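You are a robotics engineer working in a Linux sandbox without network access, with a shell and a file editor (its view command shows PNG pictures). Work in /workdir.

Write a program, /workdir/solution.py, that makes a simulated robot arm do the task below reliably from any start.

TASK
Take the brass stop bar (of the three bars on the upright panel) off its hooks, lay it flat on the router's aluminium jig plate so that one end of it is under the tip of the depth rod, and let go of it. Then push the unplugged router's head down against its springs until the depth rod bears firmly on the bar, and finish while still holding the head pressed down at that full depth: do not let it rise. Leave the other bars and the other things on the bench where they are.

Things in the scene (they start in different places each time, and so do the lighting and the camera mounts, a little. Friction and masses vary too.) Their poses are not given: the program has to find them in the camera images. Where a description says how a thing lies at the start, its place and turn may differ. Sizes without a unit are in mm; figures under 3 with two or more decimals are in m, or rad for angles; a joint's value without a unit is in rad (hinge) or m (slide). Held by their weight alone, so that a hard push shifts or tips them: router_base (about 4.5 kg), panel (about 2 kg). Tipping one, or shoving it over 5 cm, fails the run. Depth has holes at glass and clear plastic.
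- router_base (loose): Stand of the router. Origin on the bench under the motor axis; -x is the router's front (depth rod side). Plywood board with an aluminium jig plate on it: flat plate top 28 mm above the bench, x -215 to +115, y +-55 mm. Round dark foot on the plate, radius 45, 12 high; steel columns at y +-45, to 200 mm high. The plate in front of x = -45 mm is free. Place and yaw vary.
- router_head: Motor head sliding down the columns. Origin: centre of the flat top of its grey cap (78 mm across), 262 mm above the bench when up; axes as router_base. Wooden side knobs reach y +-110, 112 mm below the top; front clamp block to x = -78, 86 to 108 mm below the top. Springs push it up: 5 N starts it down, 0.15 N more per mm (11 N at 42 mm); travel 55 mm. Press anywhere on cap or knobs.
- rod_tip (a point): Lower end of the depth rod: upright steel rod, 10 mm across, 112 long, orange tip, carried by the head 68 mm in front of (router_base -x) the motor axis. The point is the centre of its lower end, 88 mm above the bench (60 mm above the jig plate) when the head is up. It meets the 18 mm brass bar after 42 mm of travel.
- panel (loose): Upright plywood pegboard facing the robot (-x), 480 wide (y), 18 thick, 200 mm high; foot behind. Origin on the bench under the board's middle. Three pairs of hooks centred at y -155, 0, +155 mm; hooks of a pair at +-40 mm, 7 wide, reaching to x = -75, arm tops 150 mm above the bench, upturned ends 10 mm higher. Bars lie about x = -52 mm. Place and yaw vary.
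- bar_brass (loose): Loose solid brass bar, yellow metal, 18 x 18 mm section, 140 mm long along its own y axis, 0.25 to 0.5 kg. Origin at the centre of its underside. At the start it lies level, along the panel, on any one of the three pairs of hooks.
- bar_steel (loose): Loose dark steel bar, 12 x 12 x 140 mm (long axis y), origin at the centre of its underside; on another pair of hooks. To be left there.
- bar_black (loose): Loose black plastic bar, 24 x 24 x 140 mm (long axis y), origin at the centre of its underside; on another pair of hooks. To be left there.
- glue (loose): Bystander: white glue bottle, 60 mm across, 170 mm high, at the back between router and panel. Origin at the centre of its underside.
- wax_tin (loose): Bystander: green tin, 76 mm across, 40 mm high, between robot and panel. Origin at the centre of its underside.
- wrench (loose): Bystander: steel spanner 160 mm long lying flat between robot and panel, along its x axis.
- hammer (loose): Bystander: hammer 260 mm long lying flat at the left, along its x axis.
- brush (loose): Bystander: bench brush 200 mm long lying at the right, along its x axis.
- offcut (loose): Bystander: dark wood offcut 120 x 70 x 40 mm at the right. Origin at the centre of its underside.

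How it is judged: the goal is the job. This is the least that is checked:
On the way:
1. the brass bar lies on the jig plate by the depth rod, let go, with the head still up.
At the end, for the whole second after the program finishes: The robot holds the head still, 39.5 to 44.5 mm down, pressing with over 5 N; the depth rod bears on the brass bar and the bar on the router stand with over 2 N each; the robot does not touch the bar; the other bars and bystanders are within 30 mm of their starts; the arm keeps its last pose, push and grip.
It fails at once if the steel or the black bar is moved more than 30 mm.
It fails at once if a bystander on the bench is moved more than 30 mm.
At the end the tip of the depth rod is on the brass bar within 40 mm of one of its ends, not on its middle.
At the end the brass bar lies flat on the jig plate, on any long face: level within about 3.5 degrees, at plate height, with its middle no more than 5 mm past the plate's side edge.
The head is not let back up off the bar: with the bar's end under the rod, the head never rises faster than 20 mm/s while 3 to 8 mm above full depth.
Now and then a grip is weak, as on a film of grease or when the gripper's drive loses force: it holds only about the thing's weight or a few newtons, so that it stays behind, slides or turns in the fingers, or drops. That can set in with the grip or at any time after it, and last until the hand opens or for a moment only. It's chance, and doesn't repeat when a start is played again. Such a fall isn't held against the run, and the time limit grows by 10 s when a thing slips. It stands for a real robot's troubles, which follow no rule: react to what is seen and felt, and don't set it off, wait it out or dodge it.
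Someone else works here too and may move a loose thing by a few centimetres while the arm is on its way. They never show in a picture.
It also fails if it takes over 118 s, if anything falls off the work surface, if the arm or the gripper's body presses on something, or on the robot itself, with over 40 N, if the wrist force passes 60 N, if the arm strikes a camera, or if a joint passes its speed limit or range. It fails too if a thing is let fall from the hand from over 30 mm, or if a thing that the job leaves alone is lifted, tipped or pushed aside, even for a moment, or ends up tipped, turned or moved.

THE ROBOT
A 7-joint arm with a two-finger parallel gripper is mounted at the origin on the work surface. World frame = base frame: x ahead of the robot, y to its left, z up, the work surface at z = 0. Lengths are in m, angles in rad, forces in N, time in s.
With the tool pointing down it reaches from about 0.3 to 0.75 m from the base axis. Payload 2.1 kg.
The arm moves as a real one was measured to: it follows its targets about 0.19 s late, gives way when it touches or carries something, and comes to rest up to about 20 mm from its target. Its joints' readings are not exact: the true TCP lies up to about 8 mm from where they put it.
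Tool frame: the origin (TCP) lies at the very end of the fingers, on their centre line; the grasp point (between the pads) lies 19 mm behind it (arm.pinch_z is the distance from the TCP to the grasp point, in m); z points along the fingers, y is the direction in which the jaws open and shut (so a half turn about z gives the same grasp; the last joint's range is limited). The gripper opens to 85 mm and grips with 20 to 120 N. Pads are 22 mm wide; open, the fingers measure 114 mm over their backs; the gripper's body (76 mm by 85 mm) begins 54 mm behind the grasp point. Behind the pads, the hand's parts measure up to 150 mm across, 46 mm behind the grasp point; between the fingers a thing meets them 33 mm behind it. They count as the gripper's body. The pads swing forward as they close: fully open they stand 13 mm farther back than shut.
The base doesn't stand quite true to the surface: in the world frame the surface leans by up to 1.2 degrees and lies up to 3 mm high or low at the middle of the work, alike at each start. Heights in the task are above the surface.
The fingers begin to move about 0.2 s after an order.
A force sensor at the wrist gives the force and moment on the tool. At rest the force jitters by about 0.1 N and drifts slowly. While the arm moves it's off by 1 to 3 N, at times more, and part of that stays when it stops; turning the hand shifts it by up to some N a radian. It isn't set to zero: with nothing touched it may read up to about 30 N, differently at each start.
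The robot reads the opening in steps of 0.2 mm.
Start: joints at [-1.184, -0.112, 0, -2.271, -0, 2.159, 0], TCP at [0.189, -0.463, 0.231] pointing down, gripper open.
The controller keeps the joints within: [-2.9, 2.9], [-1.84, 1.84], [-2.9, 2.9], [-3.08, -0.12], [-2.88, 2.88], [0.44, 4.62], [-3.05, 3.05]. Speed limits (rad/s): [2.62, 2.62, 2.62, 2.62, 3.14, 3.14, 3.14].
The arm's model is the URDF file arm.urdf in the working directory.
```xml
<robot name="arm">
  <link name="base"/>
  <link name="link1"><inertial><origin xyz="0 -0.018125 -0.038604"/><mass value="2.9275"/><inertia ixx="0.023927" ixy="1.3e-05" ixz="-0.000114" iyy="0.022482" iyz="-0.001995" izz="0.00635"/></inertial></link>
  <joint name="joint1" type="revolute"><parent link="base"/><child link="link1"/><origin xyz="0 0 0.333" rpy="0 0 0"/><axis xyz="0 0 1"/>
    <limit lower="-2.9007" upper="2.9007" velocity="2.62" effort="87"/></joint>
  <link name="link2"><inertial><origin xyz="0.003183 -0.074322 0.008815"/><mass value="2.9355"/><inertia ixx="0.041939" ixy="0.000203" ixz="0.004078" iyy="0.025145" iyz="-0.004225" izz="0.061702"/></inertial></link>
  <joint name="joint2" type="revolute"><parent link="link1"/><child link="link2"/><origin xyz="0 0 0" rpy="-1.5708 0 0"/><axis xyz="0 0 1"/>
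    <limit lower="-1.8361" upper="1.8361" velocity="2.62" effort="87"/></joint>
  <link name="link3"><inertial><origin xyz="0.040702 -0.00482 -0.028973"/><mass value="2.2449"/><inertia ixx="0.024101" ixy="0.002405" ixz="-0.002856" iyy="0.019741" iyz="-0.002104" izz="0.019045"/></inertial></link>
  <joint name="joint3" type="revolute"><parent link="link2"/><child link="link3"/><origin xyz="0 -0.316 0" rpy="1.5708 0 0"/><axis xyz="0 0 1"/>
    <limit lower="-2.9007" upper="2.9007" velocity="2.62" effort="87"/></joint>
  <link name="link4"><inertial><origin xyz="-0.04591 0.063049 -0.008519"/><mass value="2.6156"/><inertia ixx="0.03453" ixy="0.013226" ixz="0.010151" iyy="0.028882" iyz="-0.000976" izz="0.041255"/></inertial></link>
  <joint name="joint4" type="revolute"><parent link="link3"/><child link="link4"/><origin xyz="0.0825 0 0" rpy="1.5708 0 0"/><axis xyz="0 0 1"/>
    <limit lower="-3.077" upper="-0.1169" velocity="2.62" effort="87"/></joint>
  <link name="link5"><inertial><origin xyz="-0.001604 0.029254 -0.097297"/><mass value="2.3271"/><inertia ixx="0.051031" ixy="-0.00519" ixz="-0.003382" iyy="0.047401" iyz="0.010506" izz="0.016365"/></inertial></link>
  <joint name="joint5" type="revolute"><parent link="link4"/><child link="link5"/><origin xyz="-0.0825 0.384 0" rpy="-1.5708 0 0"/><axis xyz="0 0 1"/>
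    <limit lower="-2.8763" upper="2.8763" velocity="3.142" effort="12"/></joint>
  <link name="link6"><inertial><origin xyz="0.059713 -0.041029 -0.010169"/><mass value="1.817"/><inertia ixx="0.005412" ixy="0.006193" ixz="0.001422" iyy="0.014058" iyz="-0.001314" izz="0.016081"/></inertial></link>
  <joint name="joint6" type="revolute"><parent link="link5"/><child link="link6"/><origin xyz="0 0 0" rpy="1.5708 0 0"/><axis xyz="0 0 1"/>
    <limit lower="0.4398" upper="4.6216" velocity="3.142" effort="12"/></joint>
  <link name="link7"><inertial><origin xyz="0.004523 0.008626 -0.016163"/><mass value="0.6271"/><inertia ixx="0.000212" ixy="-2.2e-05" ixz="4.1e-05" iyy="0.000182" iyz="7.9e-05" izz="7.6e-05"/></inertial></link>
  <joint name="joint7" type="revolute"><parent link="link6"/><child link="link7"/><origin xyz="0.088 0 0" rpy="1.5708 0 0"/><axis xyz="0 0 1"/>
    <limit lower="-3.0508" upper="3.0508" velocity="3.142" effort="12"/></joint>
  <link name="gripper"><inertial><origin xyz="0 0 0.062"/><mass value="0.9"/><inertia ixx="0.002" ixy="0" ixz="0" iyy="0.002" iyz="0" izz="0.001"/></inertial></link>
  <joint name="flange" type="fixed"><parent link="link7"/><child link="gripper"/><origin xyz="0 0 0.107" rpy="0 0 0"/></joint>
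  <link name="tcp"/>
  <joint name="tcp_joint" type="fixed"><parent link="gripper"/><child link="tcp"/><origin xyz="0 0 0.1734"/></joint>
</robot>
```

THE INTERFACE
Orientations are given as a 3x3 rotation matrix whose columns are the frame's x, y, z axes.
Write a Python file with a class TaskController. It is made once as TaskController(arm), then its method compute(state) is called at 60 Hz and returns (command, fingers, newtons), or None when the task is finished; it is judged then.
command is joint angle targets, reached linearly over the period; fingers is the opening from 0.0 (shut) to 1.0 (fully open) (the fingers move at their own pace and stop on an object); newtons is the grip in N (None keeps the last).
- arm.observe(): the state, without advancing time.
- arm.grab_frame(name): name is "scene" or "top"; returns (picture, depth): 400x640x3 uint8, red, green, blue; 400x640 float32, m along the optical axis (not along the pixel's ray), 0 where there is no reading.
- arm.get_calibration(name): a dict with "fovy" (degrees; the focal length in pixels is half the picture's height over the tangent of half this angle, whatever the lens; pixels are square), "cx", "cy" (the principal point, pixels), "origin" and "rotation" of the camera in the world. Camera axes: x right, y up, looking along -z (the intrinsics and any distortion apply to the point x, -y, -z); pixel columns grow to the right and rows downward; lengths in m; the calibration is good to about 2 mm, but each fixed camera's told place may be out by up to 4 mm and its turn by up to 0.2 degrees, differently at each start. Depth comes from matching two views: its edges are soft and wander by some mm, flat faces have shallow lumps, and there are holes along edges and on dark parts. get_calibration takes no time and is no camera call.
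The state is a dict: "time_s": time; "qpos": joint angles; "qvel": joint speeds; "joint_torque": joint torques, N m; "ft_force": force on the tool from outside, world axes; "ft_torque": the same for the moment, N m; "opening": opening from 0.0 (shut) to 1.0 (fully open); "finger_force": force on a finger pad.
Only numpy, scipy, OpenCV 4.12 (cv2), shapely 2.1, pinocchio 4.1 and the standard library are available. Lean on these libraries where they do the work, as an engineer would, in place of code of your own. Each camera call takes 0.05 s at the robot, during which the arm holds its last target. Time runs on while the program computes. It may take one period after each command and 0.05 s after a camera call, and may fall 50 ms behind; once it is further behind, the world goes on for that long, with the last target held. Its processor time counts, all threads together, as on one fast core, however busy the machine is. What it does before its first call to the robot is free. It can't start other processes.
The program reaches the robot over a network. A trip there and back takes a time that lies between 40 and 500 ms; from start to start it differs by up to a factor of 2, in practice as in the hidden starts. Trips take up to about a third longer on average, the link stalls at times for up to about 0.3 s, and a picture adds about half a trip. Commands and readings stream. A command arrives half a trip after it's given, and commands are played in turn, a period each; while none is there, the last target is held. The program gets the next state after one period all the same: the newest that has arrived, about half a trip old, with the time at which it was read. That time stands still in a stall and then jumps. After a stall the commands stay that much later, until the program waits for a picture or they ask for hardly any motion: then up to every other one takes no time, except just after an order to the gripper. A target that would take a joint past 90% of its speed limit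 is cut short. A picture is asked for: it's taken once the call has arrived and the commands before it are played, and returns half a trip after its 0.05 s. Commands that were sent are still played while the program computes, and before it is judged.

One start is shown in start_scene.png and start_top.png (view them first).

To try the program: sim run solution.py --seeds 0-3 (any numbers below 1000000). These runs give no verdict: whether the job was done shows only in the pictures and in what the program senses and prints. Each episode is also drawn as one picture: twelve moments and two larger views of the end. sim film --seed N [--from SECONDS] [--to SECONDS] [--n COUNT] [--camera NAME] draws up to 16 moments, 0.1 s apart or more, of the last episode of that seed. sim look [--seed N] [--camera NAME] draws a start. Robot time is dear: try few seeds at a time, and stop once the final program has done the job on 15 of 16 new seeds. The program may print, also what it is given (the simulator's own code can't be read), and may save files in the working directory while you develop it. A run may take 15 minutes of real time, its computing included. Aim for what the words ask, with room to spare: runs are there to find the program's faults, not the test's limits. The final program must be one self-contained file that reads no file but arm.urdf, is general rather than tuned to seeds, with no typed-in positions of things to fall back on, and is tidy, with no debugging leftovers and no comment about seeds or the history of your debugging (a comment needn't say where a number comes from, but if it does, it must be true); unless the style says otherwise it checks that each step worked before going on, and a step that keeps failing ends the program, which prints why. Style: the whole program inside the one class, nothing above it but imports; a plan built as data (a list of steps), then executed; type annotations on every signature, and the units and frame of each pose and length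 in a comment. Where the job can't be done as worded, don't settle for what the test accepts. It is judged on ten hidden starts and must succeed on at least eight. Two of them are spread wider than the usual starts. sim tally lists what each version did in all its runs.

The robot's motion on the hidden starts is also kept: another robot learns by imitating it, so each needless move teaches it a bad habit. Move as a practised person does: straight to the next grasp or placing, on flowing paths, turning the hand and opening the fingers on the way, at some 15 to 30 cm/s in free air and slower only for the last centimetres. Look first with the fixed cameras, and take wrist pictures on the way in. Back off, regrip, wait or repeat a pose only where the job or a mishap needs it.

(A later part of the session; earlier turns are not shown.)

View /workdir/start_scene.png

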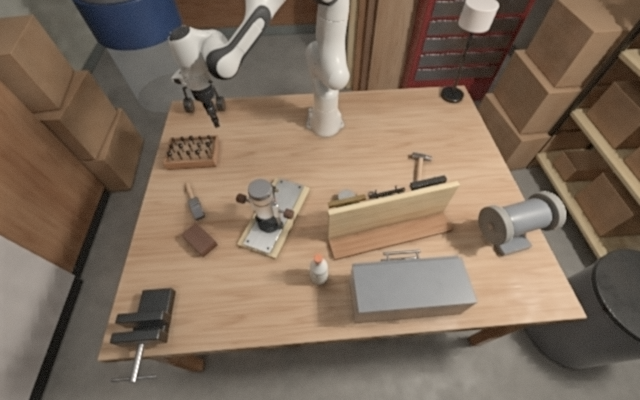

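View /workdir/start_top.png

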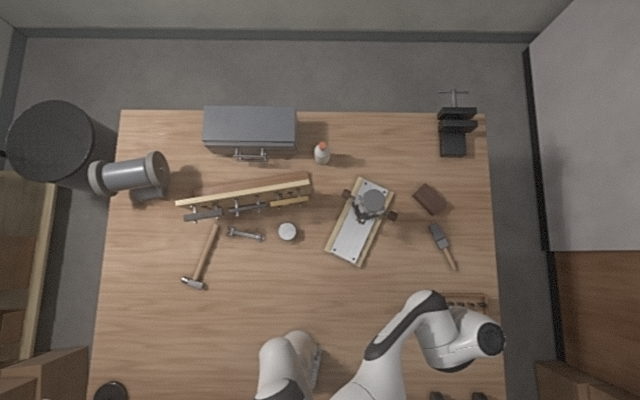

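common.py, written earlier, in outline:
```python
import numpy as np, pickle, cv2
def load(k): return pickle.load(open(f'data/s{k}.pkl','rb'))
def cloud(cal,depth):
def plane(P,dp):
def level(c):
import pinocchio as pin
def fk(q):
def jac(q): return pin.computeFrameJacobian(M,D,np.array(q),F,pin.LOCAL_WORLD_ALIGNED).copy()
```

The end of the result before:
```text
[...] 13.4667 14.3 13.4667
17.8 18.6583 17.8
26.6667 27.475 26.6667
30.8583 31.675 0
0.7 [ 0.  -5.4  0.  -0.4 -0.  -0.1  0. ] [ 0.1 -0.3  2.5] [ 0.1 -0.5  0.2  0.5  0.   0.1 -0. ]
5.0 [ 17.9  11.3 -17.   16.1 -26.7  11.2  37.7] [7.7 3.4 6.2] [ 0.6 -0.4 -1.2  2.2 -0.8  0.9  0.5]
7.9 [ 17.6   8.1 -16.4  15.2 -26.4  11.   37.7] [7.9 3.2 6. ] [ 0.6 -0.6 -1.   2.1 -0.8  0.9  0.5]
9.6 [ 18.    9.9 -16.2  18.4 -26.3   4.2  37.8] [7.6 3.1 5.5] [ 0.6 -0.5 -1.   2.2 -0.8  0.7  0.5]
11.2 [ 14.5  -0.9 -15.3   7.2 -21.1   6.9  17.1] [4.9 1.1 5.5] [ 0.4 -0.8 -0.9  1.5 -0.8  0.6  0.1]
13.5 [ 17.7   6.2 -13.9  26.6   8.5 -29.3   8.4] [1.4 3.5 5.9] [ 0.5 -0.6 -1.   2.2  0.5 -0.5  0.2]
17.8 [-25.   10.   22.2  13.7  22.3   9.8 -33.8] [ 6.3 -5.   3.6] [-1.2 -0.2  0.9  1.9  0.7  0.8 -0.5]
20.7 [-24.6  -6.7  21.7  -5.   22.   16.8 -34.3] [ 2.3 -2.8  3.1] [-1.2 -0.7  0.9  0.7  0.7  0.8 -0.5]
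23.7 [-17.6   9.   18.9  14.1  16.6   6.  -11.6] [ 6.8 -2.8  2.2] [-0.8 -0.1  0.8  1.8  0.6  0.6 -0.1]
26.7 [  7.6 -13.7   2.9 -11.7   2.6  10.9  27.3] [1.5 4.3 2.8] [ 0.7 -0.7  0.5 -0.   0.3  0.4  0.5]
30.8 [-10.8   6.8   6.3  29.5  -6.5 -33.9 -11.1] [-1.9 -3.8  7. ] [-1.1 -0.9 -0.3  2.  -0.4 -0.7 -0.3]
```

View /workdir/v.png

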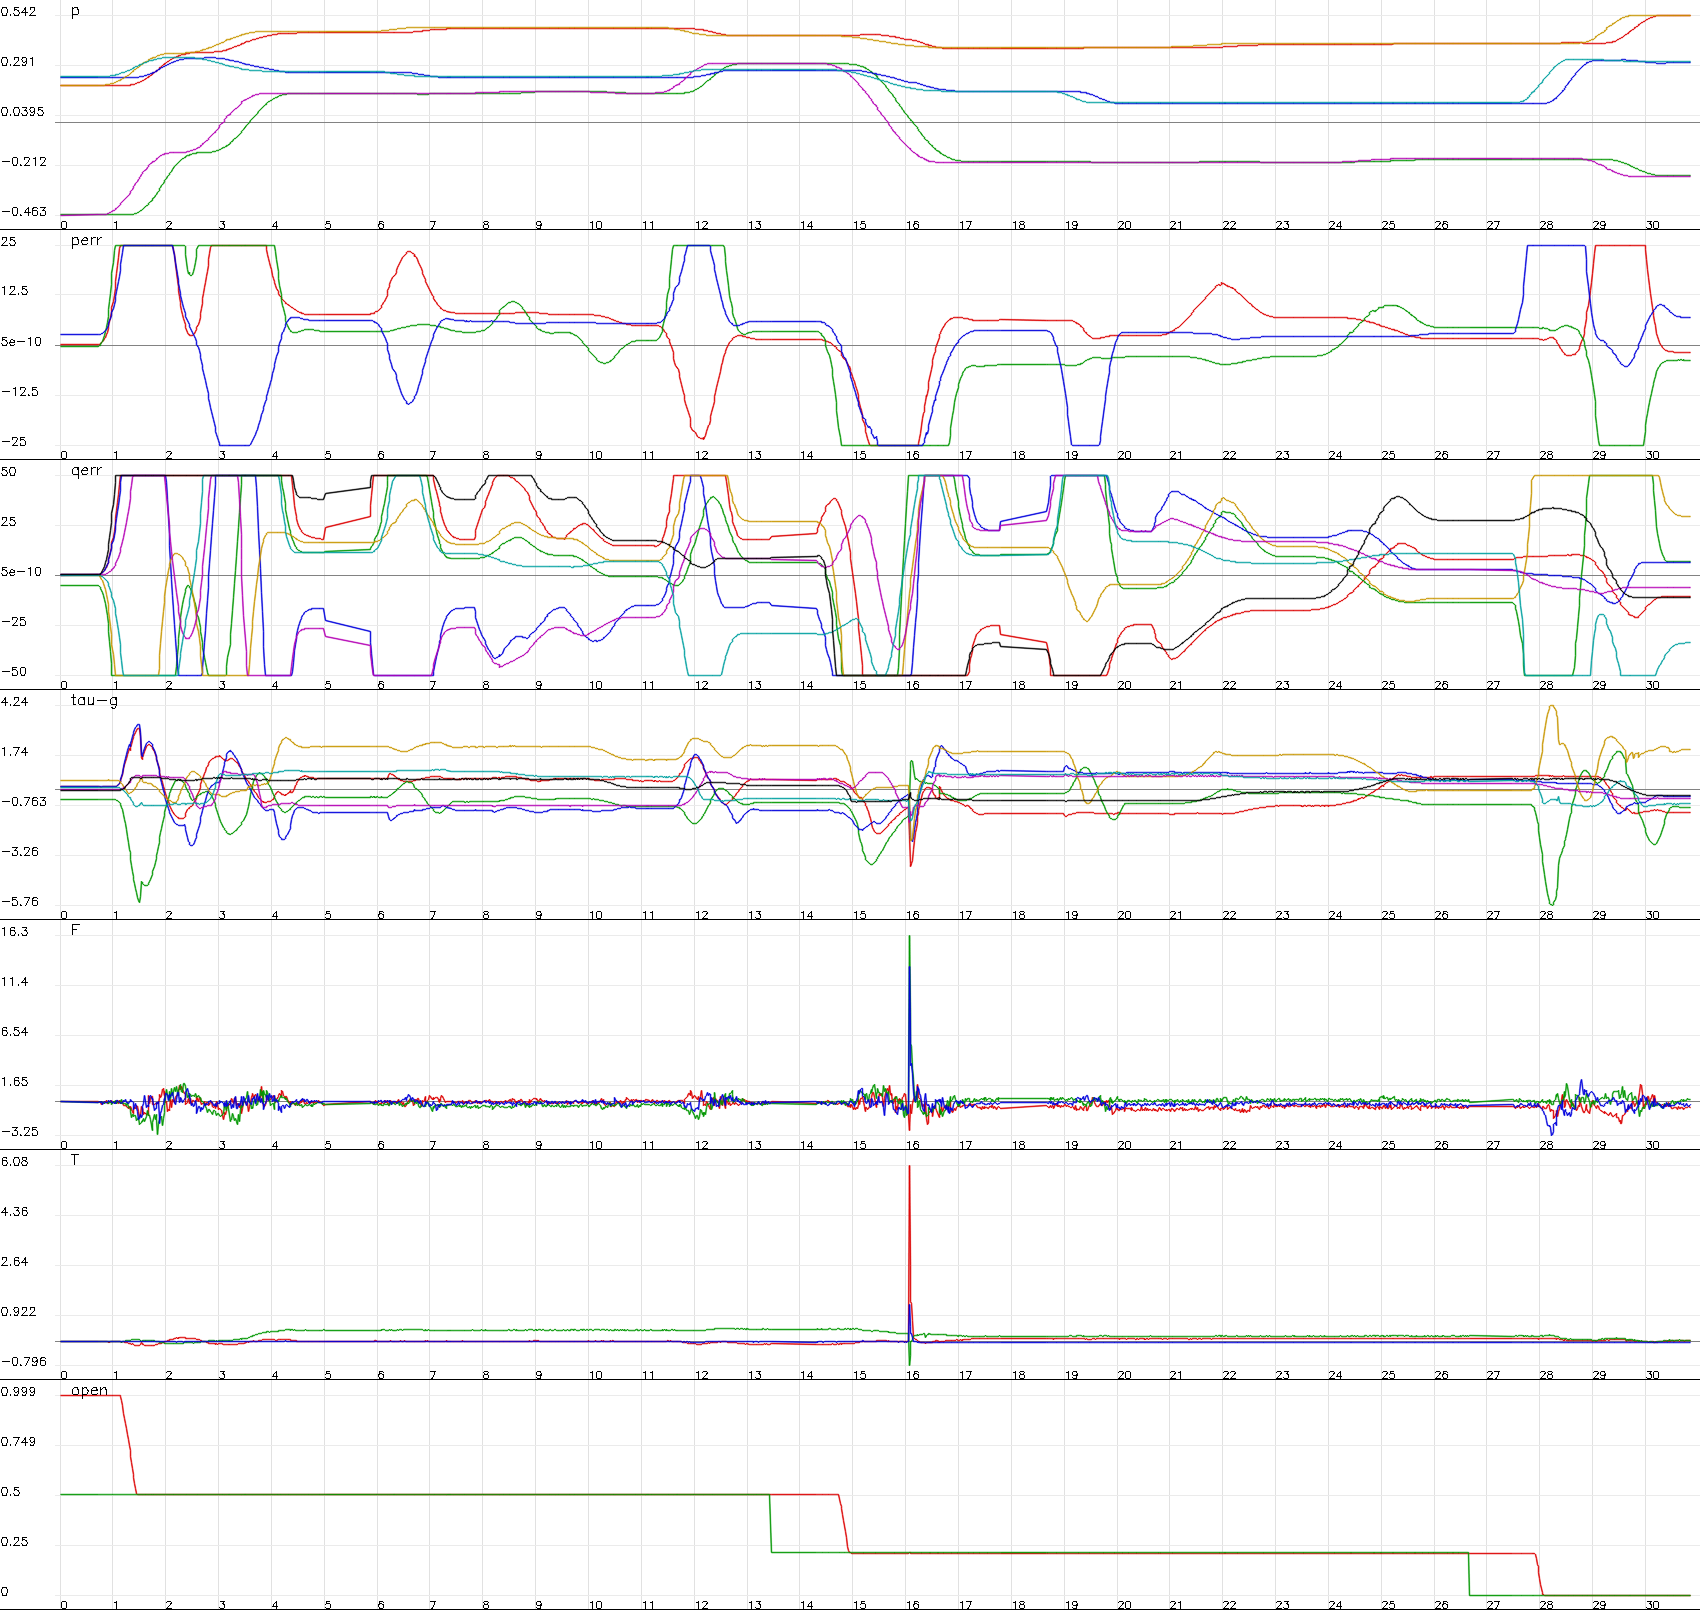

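```bash
cd /workdir; cat > fitdyn.py <<'E'
from common import *
from scipy.optimize import least_squares
np.set_printoptions(suppress=True,precision=3,linewidth=160)
d=pickle.load(open('data/i0.pkl','rb')); L=d['log']
g=lambda k:np.array([l[0][k] for l in L]); t=g('time_s'); q=g('qpos'); v=g('qvel'); c=np.array([l[1] for l in L])
G=np.array([pin.computeGeneralizedGravity(M,D,x).copy() for x in q]); tau=g('joint_torque')-G
J=np.array([jac(x) for x in q])
cuts=[p[1] for p in d['pics']]
seg=np.searchsorted(cuts,np.arange(len(t)),'right')-1
# nominal clock per segment
tn=np.zeros(len(t))
for s in range(5):
    i=np.where(seg==s)[0]; k=(i-i[0])/60; tn[i]=k+np.percentile((t[i]-k)[20:],90)
ok=(abs(t-16.2)>.5)&(np.arange(len(t))-np.array(cuts)[seg]>25)
def err(dl):
    e=np.zeros_like(q)
    for s in range(5):
        i=seg==s
        e[i]=np.array([np.interp(t[i]-dl[s],tn[i],c[i,j]) for j in range(7)]).T-q[i]
    return e
def model(x):
    e=err(x[:5]); Kq=x[5:12]; Kx=np.repeat(x[12:14],3); Dq=x[14:21]; Dx=np.repeat(x[21:23],3)
    w=Kx*np.einsum('nij,nj->ni',J,e)-Dx*np.einsum('nij,nj->ni',J,v)
    return Kq*e-Dq*v+np.einsum('nij,ni->nj',J,w)+x[23:30]+x[30]*G
x0=np.r_[[.3]*5,40,30,50,25,35,25,10,400,15,4,6,5,5,3,2,1,37,2,[0]*7,0]
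r=least_squares(lambda x:(model(x)-tau)[ok].ravel(),x0,loss='soft_l1',f_scale=.1,x_scale='jac')
x=r.x; print(x[:5],x[5:12],x[12:14],x[14:21],x[21:23],x[23:],np.median(abs(r.fun)),sep='\n')
m=model(x)
from scipy.ndimage import gaussian_filter1d as gf
a=gf(v,3,axis=0,order=1)*60
fr=np.array([g0-pin.rnea(M,D,q[i],v[i],a[i]) for i,g0 in enumerate(g('joint_torque'))])
plot([(f'j{j+1}',t,np.clip(np.c_[fr[:,j],np.clip(v[:,j]*10,-1,1),(m-tau)[:,j]],-3,3)) for j in range(7)],H=230)
E
python3 fitdyn.py
```

View /workdir/v.png

```text
[0.334 0.309 0.326 0.317 0.323]
[40.512 44.311 51.088 25.233 33.565 23.876 13.698]
[232.752   3.555]
[6.999 7.996 6.978 5.728 4.511 2.901 1.636]
[25.956  1.206]
[-0.135  0.189 -0.161 -0.005  0.041 -0.095 -0.012  0.008]
0.06528794020101414
```

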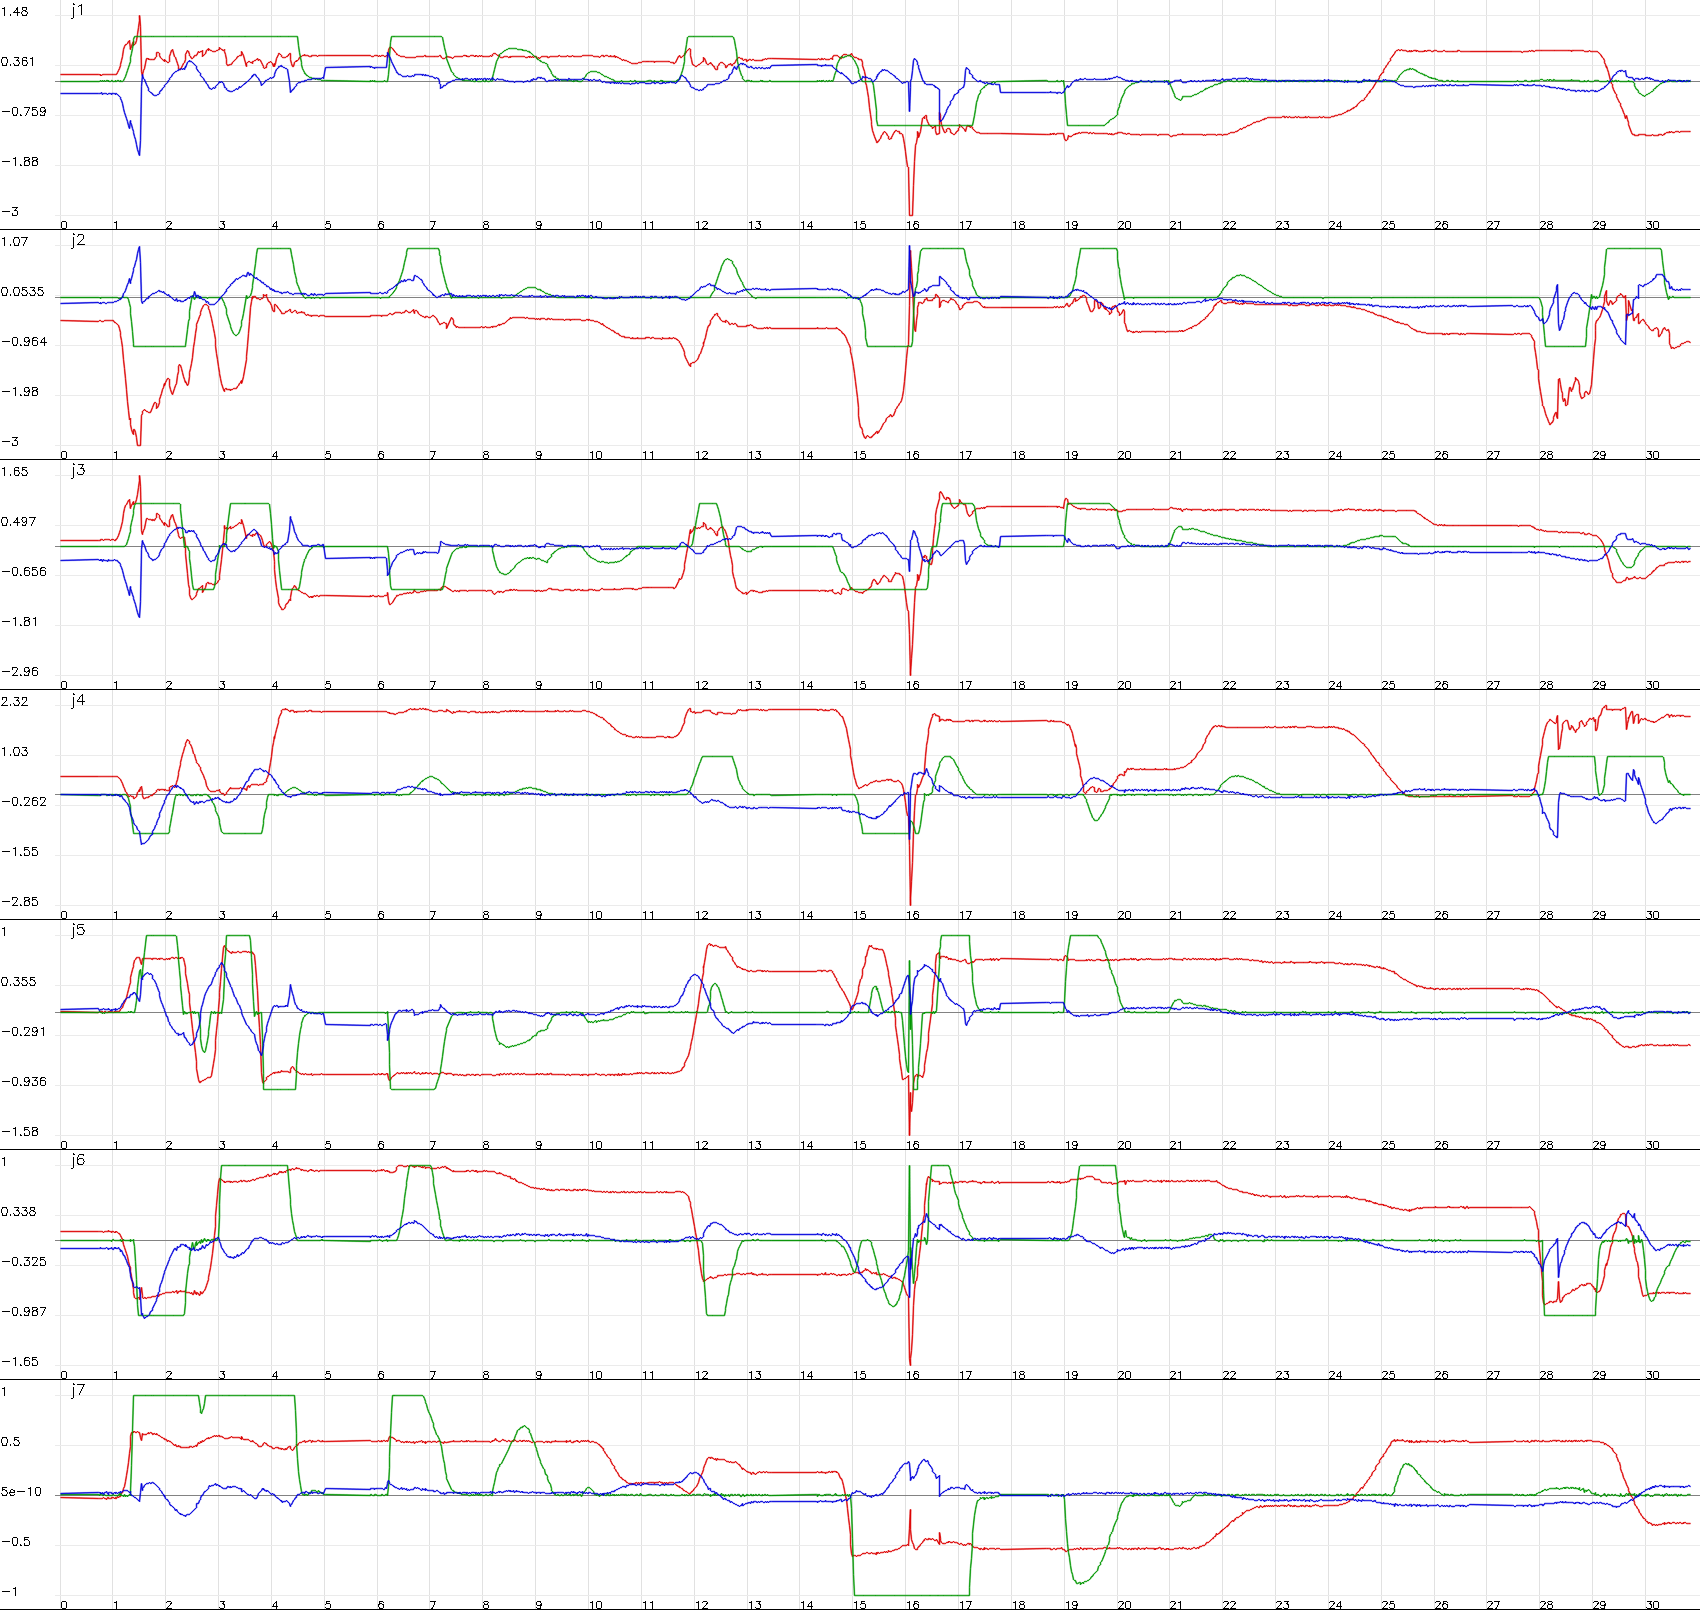

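```bash
cd /workdir; sed -i 's/^J=np.array.*/FF=M.getFrameId("gripper"); J=np.array([pin.computeFrameJacobian(M,D,x,FF,pin.LOCAL_WORLD_ALIGNED).copy() for x in q])/' fitdyn.py; python3 fitdyn.py; sed 's/^ok=/ok=(abs(v).max(1)<.15)\&/' fitdyn.py > f2.py; python3 f2.py
```

```text
[0.357 0.337 0.341 0.337 0.34 ]
[36.527 29.726 54.184 25.416 35.056 25.088  9.617]
[396.151  14.665]
[5.17  6.543 6.817 5.851 3.33  2.525 1.118]
[38.635  2.025]
[-0.095  0.12  -0.133  0.129  0.007 -0.013 -0.039 -0.005]
0.021333785280447
[0.334 0.34  0.344 0.348 0.339]
[35.93  29.47  56.142 22.518 35.109 25.392  9.651]
[405.656  14.344]
[4.846 6.344 7.032 4.859 3.166 2.347 0.994]
[39.697  1.891]
[-0.103  0.038 -0.148  0.224  0.008 -0.005 -0.039 -0.008]
0.012066720703492018
```

```bash
cd /workdir; python3 - <<'E'
from common import *
d=pickle.load(open('data/i0.pkl','rb')); cal=d['cal']['scene']; f=200/np.tan(np.radians(cal['fovy'])/2)
cols=[]
for st,n,sc,tp,st2 in d['pics'][1:]:
    im,dp=sc; P=cloud(cal,dp); p,R=fk(st2['qpos']); T=(P-p)@R*1000
    m=(dp>0)&(np.hypot(T[...,0],T[...,1])<110)&(T[...,2]<15)&(T[...,2]>-300)
    t=T[m]; c=im[m][:,::-1]
    a=np.full((660,360,3),(200,255,200),'u1')
    r=np.hypot(t[:,0],t[:,1])
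    for x in range(0,120,10): cv2.line(a,(x*3,0),(x*3,660),(170,200,170))
    for z in range(0,320,20): cv2.line(a,(0,620-z*2),(360,620-z*2),(170,200,170)); cv2.putText(a,str(z),(330,620-z*2),0,.4,(0,0,0))
    for ri,ti,ci in zip(r,t,c): cv2.circle(a,(int(ri*3),int(620+ti[2]*2)),2,tuple(map(int,ci*.8)),-1)
    b=np.full((360,360,3),255,'u1'); cv2.line(b,(180,0),(180,360),(0,0,0));cv2.line(b,(0,180),(360,180),(0,0,0)); cv2.circle(b,(180,180),int(40*1.8),(0,0,0))
    for ti in t:
        z=-ti[2]
        if z>100 and z<240: cv2.circle(b,(int(180+ti[0]*1.8),int(180+ti[1]*1.8)),1,(0,0,255) if z<135 else (0,160,0) if z<165 else (255,0,0) if z<195 else (0,180,180),-1)
    def pr(x): c=(x-cal['origin'])@cal['rotation']; return np.array([cal['cx']+f*c[0]/-c[2],cal['cy']-f*c[1]/-c[2]])
    u=pr(p-R[:,2]*.11).astype(int); cr=cv2.resize(im[u[1]-45:u[1]+45,u[0]-30:u[0]+30,::-1],None,fx=6,fy=6,interpolation=cv2.INTER_CUBIC)
    cr=(255*(cr/255.)**.6).astype('u1')
    for z in(0,.073,.1734): cv2.circle(cr,tuple(((pr(p-R[:,2]*z)-u+[30.5,45.5])*6).astype(int)),3,(0,0,255),-1)
    cols.append(np.vstack([a,b,cr]))
cv2.imwrite('v.png',np.hstack(cols))
E
```

View /workdir/v.png

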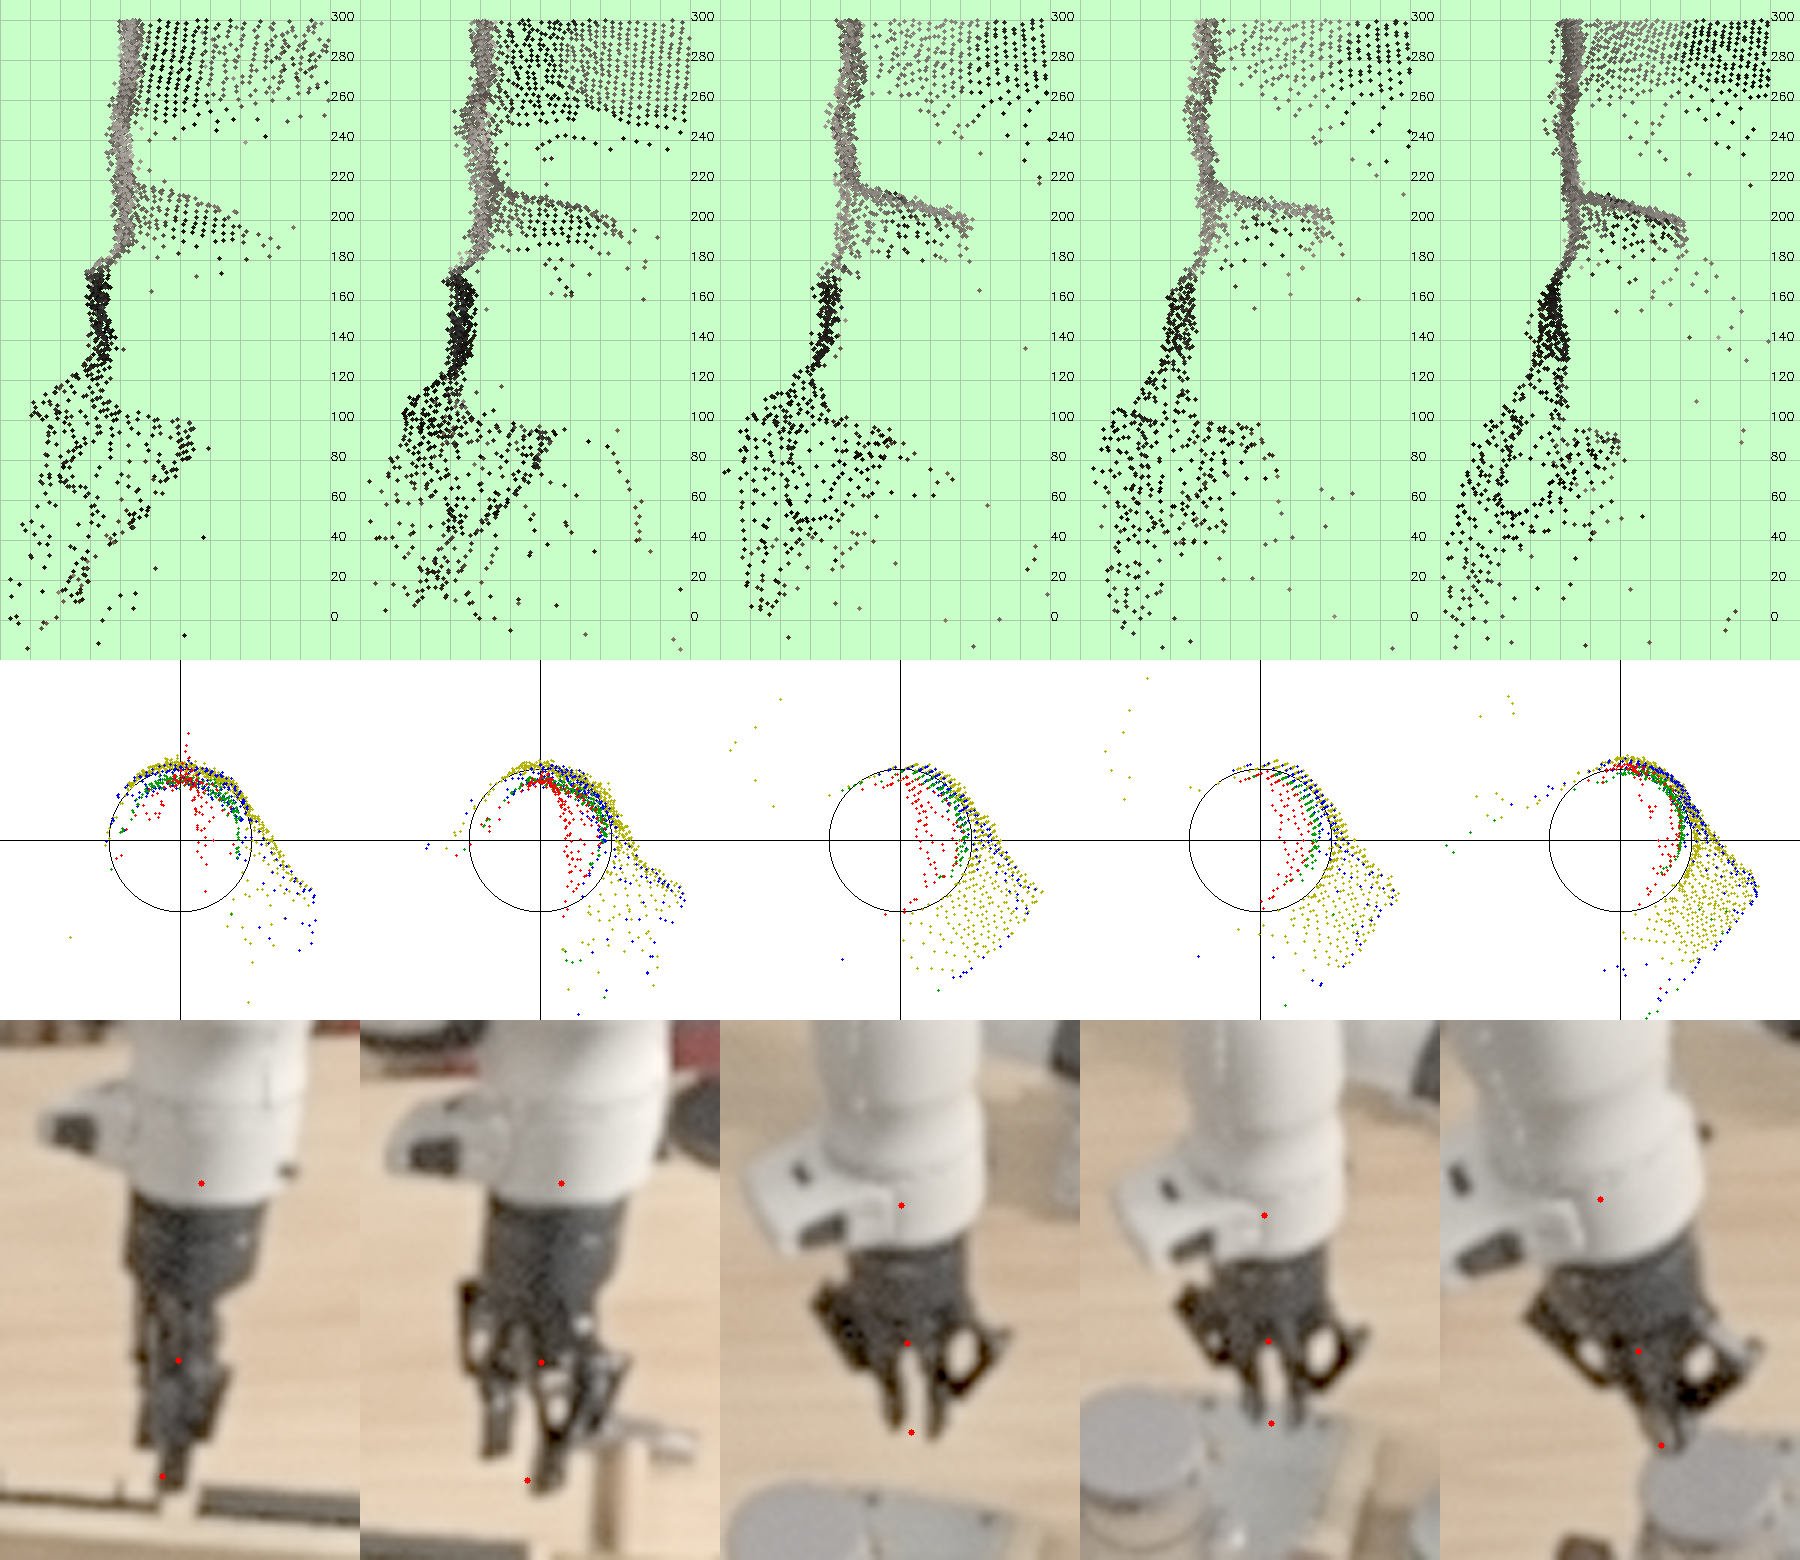

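```bash
cd /workdir; python3 - <<'E'
from common import *
rows=[]
for k in range(8):
  d=load(k); row=[]
  for n in ('top','scene'):
    im,dp=d[n][0]; P=cloud(d[n+'_cal'],dp); f=im.astype('f4'); Y=(f[...,1]-f[...,2])/(f.sum(-1)+10)
    m=(abs(P[...,2]-.165)<.02)&(P[...,0]>.3)&(P[...,0]<.68)&(abs(P[...,1]-.2)<.35)&(dp>0)
    s=cv2.blur(Y*m,(7,3)); v,u=np.unravel_index(s.argmax(),s.shape); sl=(slice(v-20,v+20),slice(u-38,u+38))
    print(k,n,im[v,u],Y[v,u].round(3),np.median(Y[sl]).round(3))
    z=cv2.applyColorMap(np.clip((P[...,2])/.22*255,0,255).astype('u1'),cv2.COLORMAP_TURBO); z[dp==0]=0
    row+=[cv2.resize(a[sl],None,fx=4,fy=4,interpolation=cv2.INTER_NEAREST) for a in(im[...,::-1],cv2.applyColorMap(np.clip(Y/.25*255,0,255).astype('u1'),cv2.COLORMAP_TURBO),z)]
  rows.append(np.hstack(row))
cv2.imwrite('v.png',np.vstack(rows))
E
```

View /workdir/v.png

```text
0 top [180 154 117] 0.08 0.053
0 scene [135 111  77] 0.102 0.058
1 top [104  85  63] 0.084 0.066
1 scene [85 65 41] 0.119 0.066
2 top [214 181 137] 0.081 0.061
2 scene [161 128  86] 0.109 0.071
3 top [234 203 150] 0.089 0.051
3 scene [151 123  85] 0.103 0.065
4 top [147 123  89] 0.092 0.058
4 scene [116  92  59] 0.119 0.066
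5 top [162 141 106] 0.084 0.056
5 scene [156 129  91] 0.098 0.062
6 top [155 130  95] 0.09 0.052
6 scene [173 141  97] 0.105 0.057
7 top [178 152 113] 0.086 0.051
7 scene [116  88  55] 0.123 0.065
```

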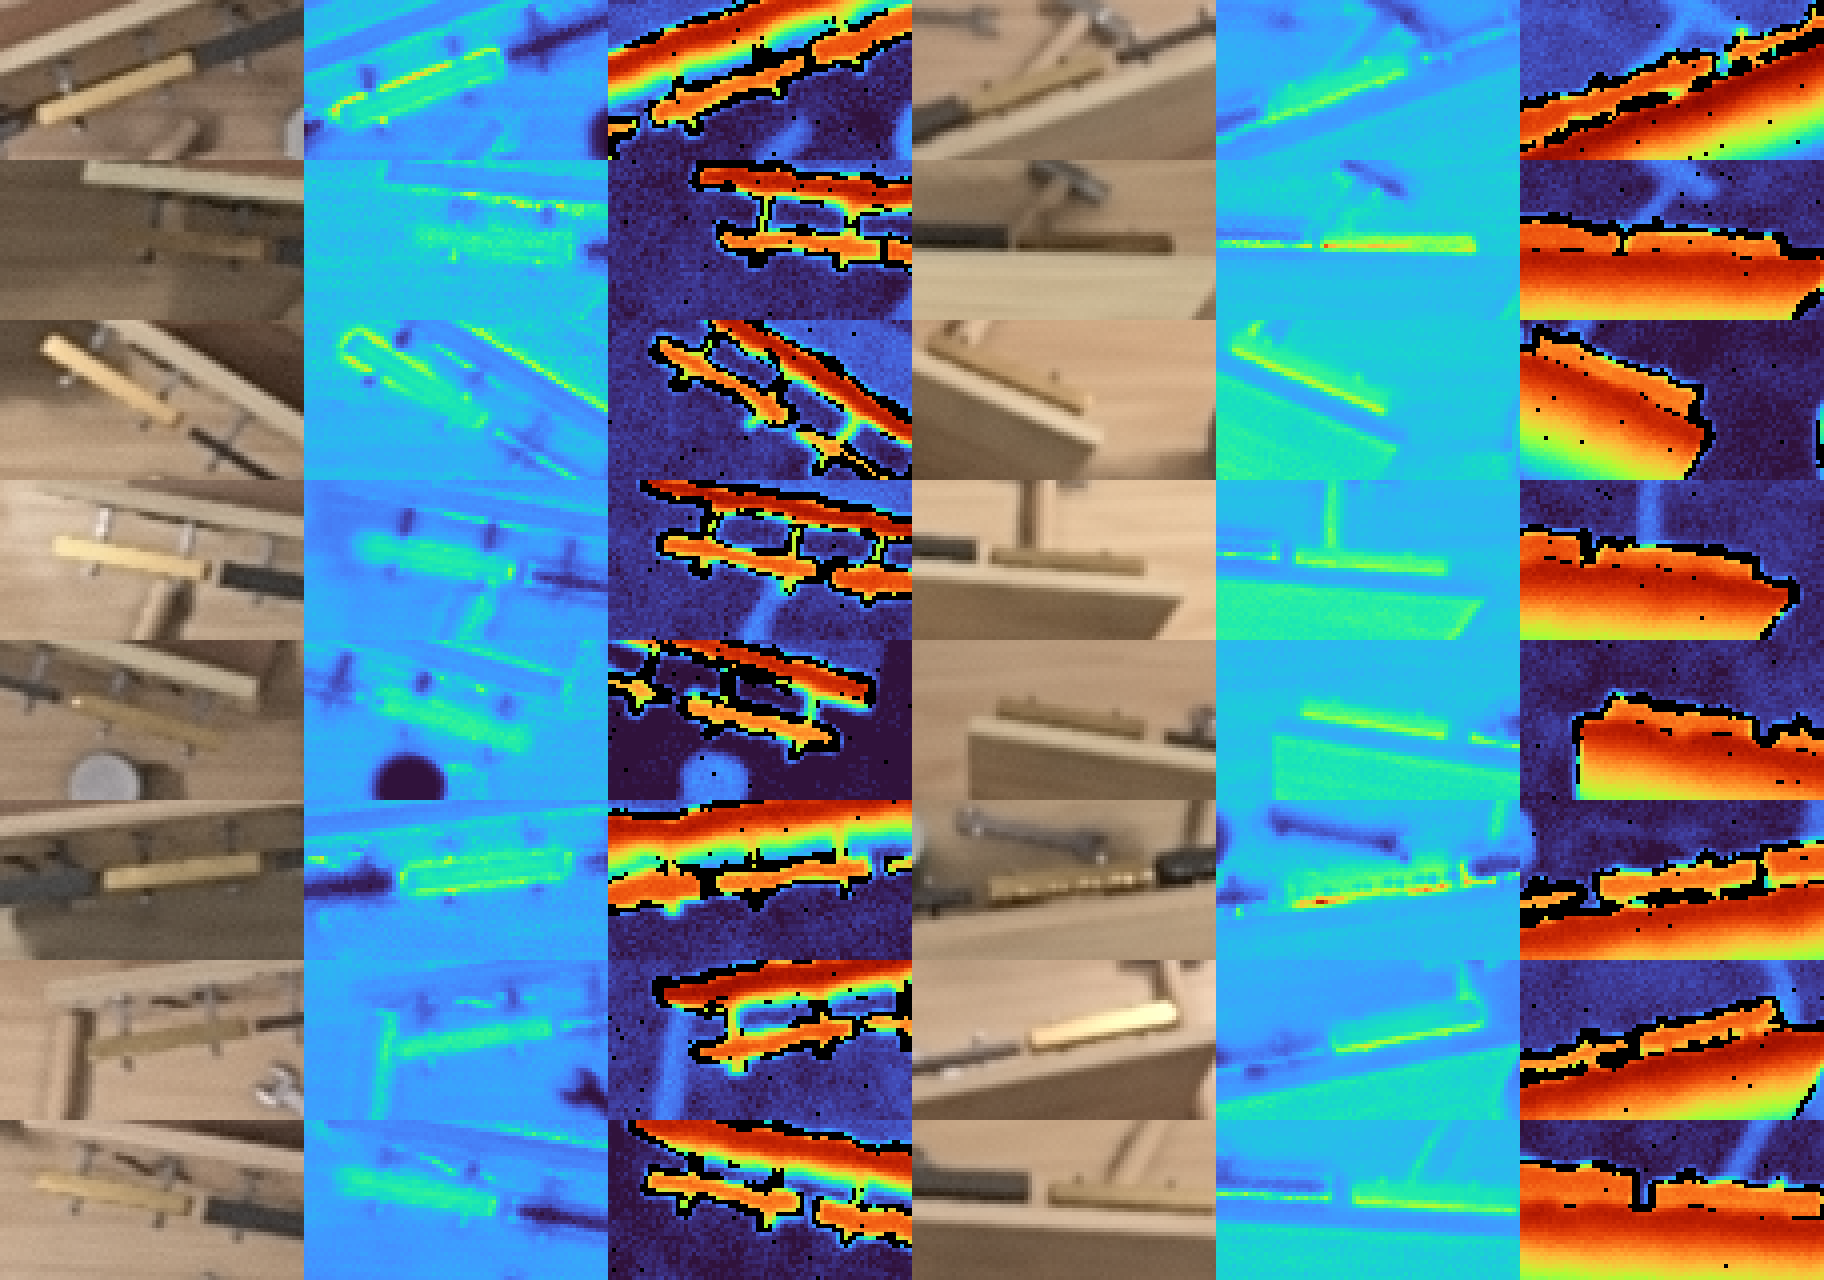

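```bash
cd /workdir; cat > per.py <<'E'
from common import *
def frame(d,n,i=0):
    im,dp=d[n][i]; cal=d[n+'_cal']; P=cloud(cal,dp); c,s=plane(P,dp); R,o=level(c); B=(P-o)@R; B[dp==0]=np.nan
    return im,B,dict(cal,origin=(cal['origin']-o)@R,rotation=R.T@cal['rotation'])
def proj(cal,x):
    f=200/np.tan(np.radians(cal['fovy'])/2); c=(x-cal['origin'])@cal['rotation']
    return np.stack([cal['cx']+f*c[...,0]/-c[...,2],cal['cy']-f*c[...,1]/-c[...,2]],-1).astype('f4')
E
python3 - <<'E'
from per import *
rows=[]
for k in (1,4,5):
  d=load(k); row=[]
  for n in('top','scene'):
    im,B,cal=frame(d,n)
    m=(abs(B[...,2]-.262)<.008)&(B[...,0]>.35)&(B[...,0]<.8)&(abs(B[...,1]+.2)<.24); c=np.median(B[m],0)
    p=B[(abs(B[...,2]-.028)<.005)&(np.hypot(*(B[...,:2]-c[:2]).T).T<.23)][:,:2]-c[:2]
    a=np.radians(np.arange(-60,60,.5)); s=[((abs(p@[-np.sin(x),np.cos(x)])<.055)&(p@[np.cos(x),np.sin(x)]<.115)).sum() for x in a]; y=a[np.argmax(s)]
    R=np.array([[np.cos(y),-np.sin(y),0],[np.sin(y),np.cos(y),0],[0,0,1]])
    X,Y=np.meshgrid(np.arange(-260,160),np.arange(-130,130),indexing='ij'); G=np.stack([X,Y,X*0+28],-1)/1000@R.T+[c[0],c[1],0]
    uv=proj(cal,G); o=cv2.remap(im,uv,None,cv2.INTER_CUBIC); f=o.astype('f4')
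    w=cv2.applyColorMap(np.clip((f[...,0]-f[...,2])*3+20,0,255).astype('u1'),cv2.COLORMAP_TURBO)
    h=cv2.remap(np.nan_to_num(B[...,2]).astype('f4'),uv,None,cv2.INTER_LINEAR); print(k,n,(h[60:120,30:230:8].mean(0)*1000).round(0))
    o=o[...,::-1].copy()
    for a in(o,w):
        for x in(45,375):
            for yy in(75,185): cv2.circle(a,(yy,x),1,(0,0,255),-1)
    row+=[o,w]
  rows.append(np.hstack(row))
cv2.imwrite('v.png',cv2.resize(np.vstack(rows),None,fx=1.3,fy=1.3))
E
```

View /workdir/v.png

```text
1 top [-1. -0.  2. 12. 19. 23. 29. 30. 30. 30. 29. 31. 31. 31. 28. 26. 26. 25.
 27. 25. 22. 20. 18.  8. -1.]
1 scene [ -1.  10.   6. 123. 203. 245. 260. 260. 262. 262. 263. 262. 261. 260.
 239.  60.  35.  26.  22.  17.  15.   7.  -1.  -1.  -1.]
4 top [-0.  0.  1. 14. 18. 20. 25. 28. 28. 29. 27. 28. 29. 27. 28. 26. 26. 27.
 27. 25. 21. 19. 17.  6. -1.]
4 scene [ 7.  1.  1. 12. 18. 25. 28. 27. 27. 26. 26. 27. 28. 28. 29. 28. 29. 30.
 27. 21. 19. 19. 16.  5.  1.]
5 top [-1. -1.  1. 10. 16. 19. 26. 28. 27. 25. 28. 29. 28. 27. 27. 25. 26. 26.
 27. 24. 19. 16. 10.  4. -2.]
5 scene [86. 74. 59. 48. 80. 65. 36. 26. 26. 26. 28. 29. 28. 28. 29. 30. 30. 30.
 28. 21. 18. 17. 13.  2.  0.]
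```

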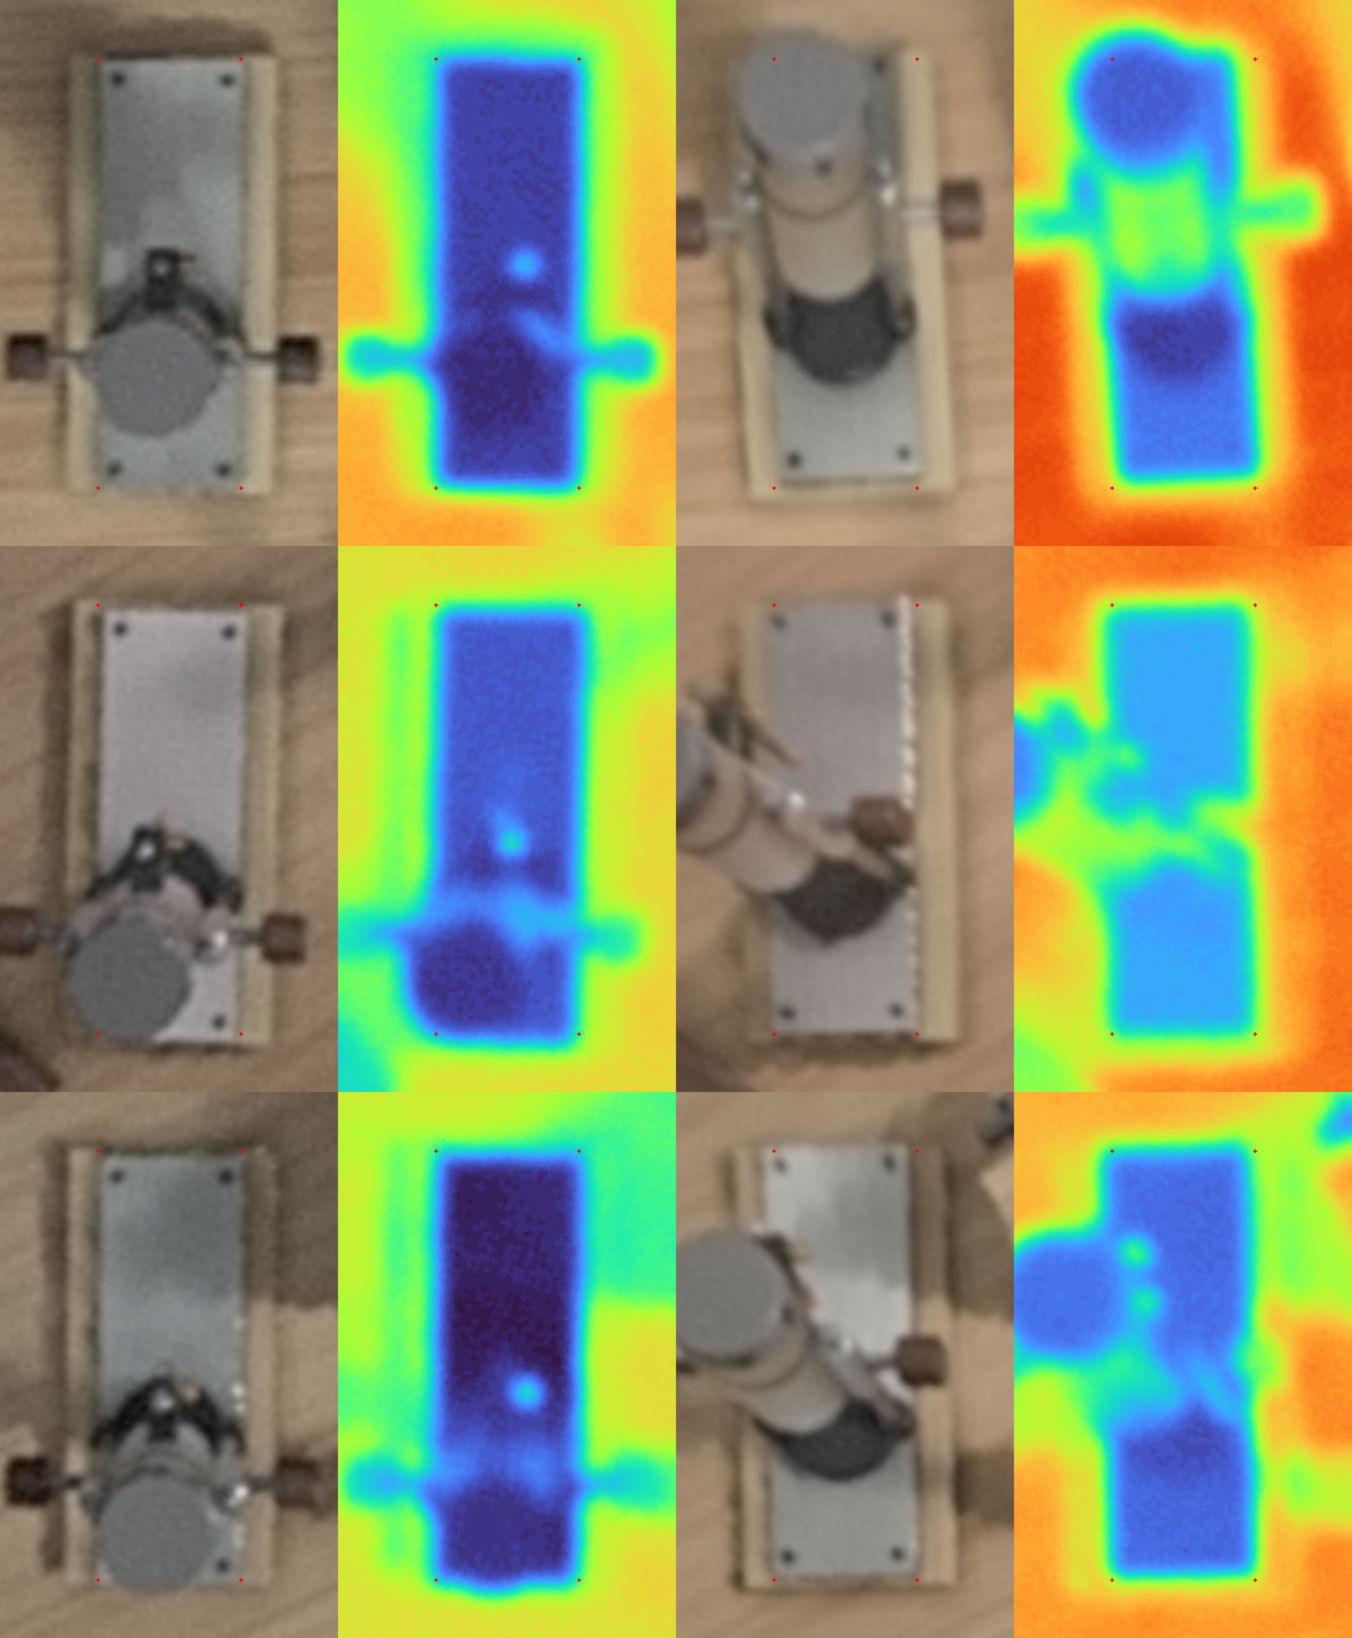

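```bash
cd /workdir; cat >> fitdyn.py <<'E'
x2=x.copy(); x2[5:14]=[40,30,50,25,35,25,10,400,15]; x2[23:]=0
sp=model(x2)-np.array([pin.rnea(M,D,q[i],v[i],a[i])-G[i] for i in range(len(t))])
for j in range(7):
    k=ok&(abs(v[:,j])>.008)
    A=np.c_[np.sign(v[:,j]),np.ones(len(t)),J[:,2,j]*9.81*(j in(1,3,5)),v[:,j],a[:,j]][k]
    r=least_squares(lambda w:A@w-sp[k,j],np.zeros(5),loss='soft_l1',f_scale=.05); print(j+1,r.x,np.median(abs(r.fun)),k.sum())
E
python3 fitdyn.py | tail -7
```

```text
1 [ 0.957 -0.225 -0.371  0.236  0.101] 0.041559476666501616 736
2 [ 0.944 -0.12   0.32   0.224  0.103] 0.10918864651811527 617
3 [ 0.853  0.049 13.023 -0.812  0.138] 0.06249149660007419 792
4 [ 0.958 -0.684  0.406 -0.191  0.076] 0.06540013312785657 593
5 [ 0.751 -0.047 -6.019 -0.037  0.061] 0.03046215680367448 484
6 [ 0.69  -0.802  0.948  0.008  0.04 ] 0.027720929054846466 482
7 [0.551 0.041 0.237 0.055 0.031] 0.014204704311881367 516
```

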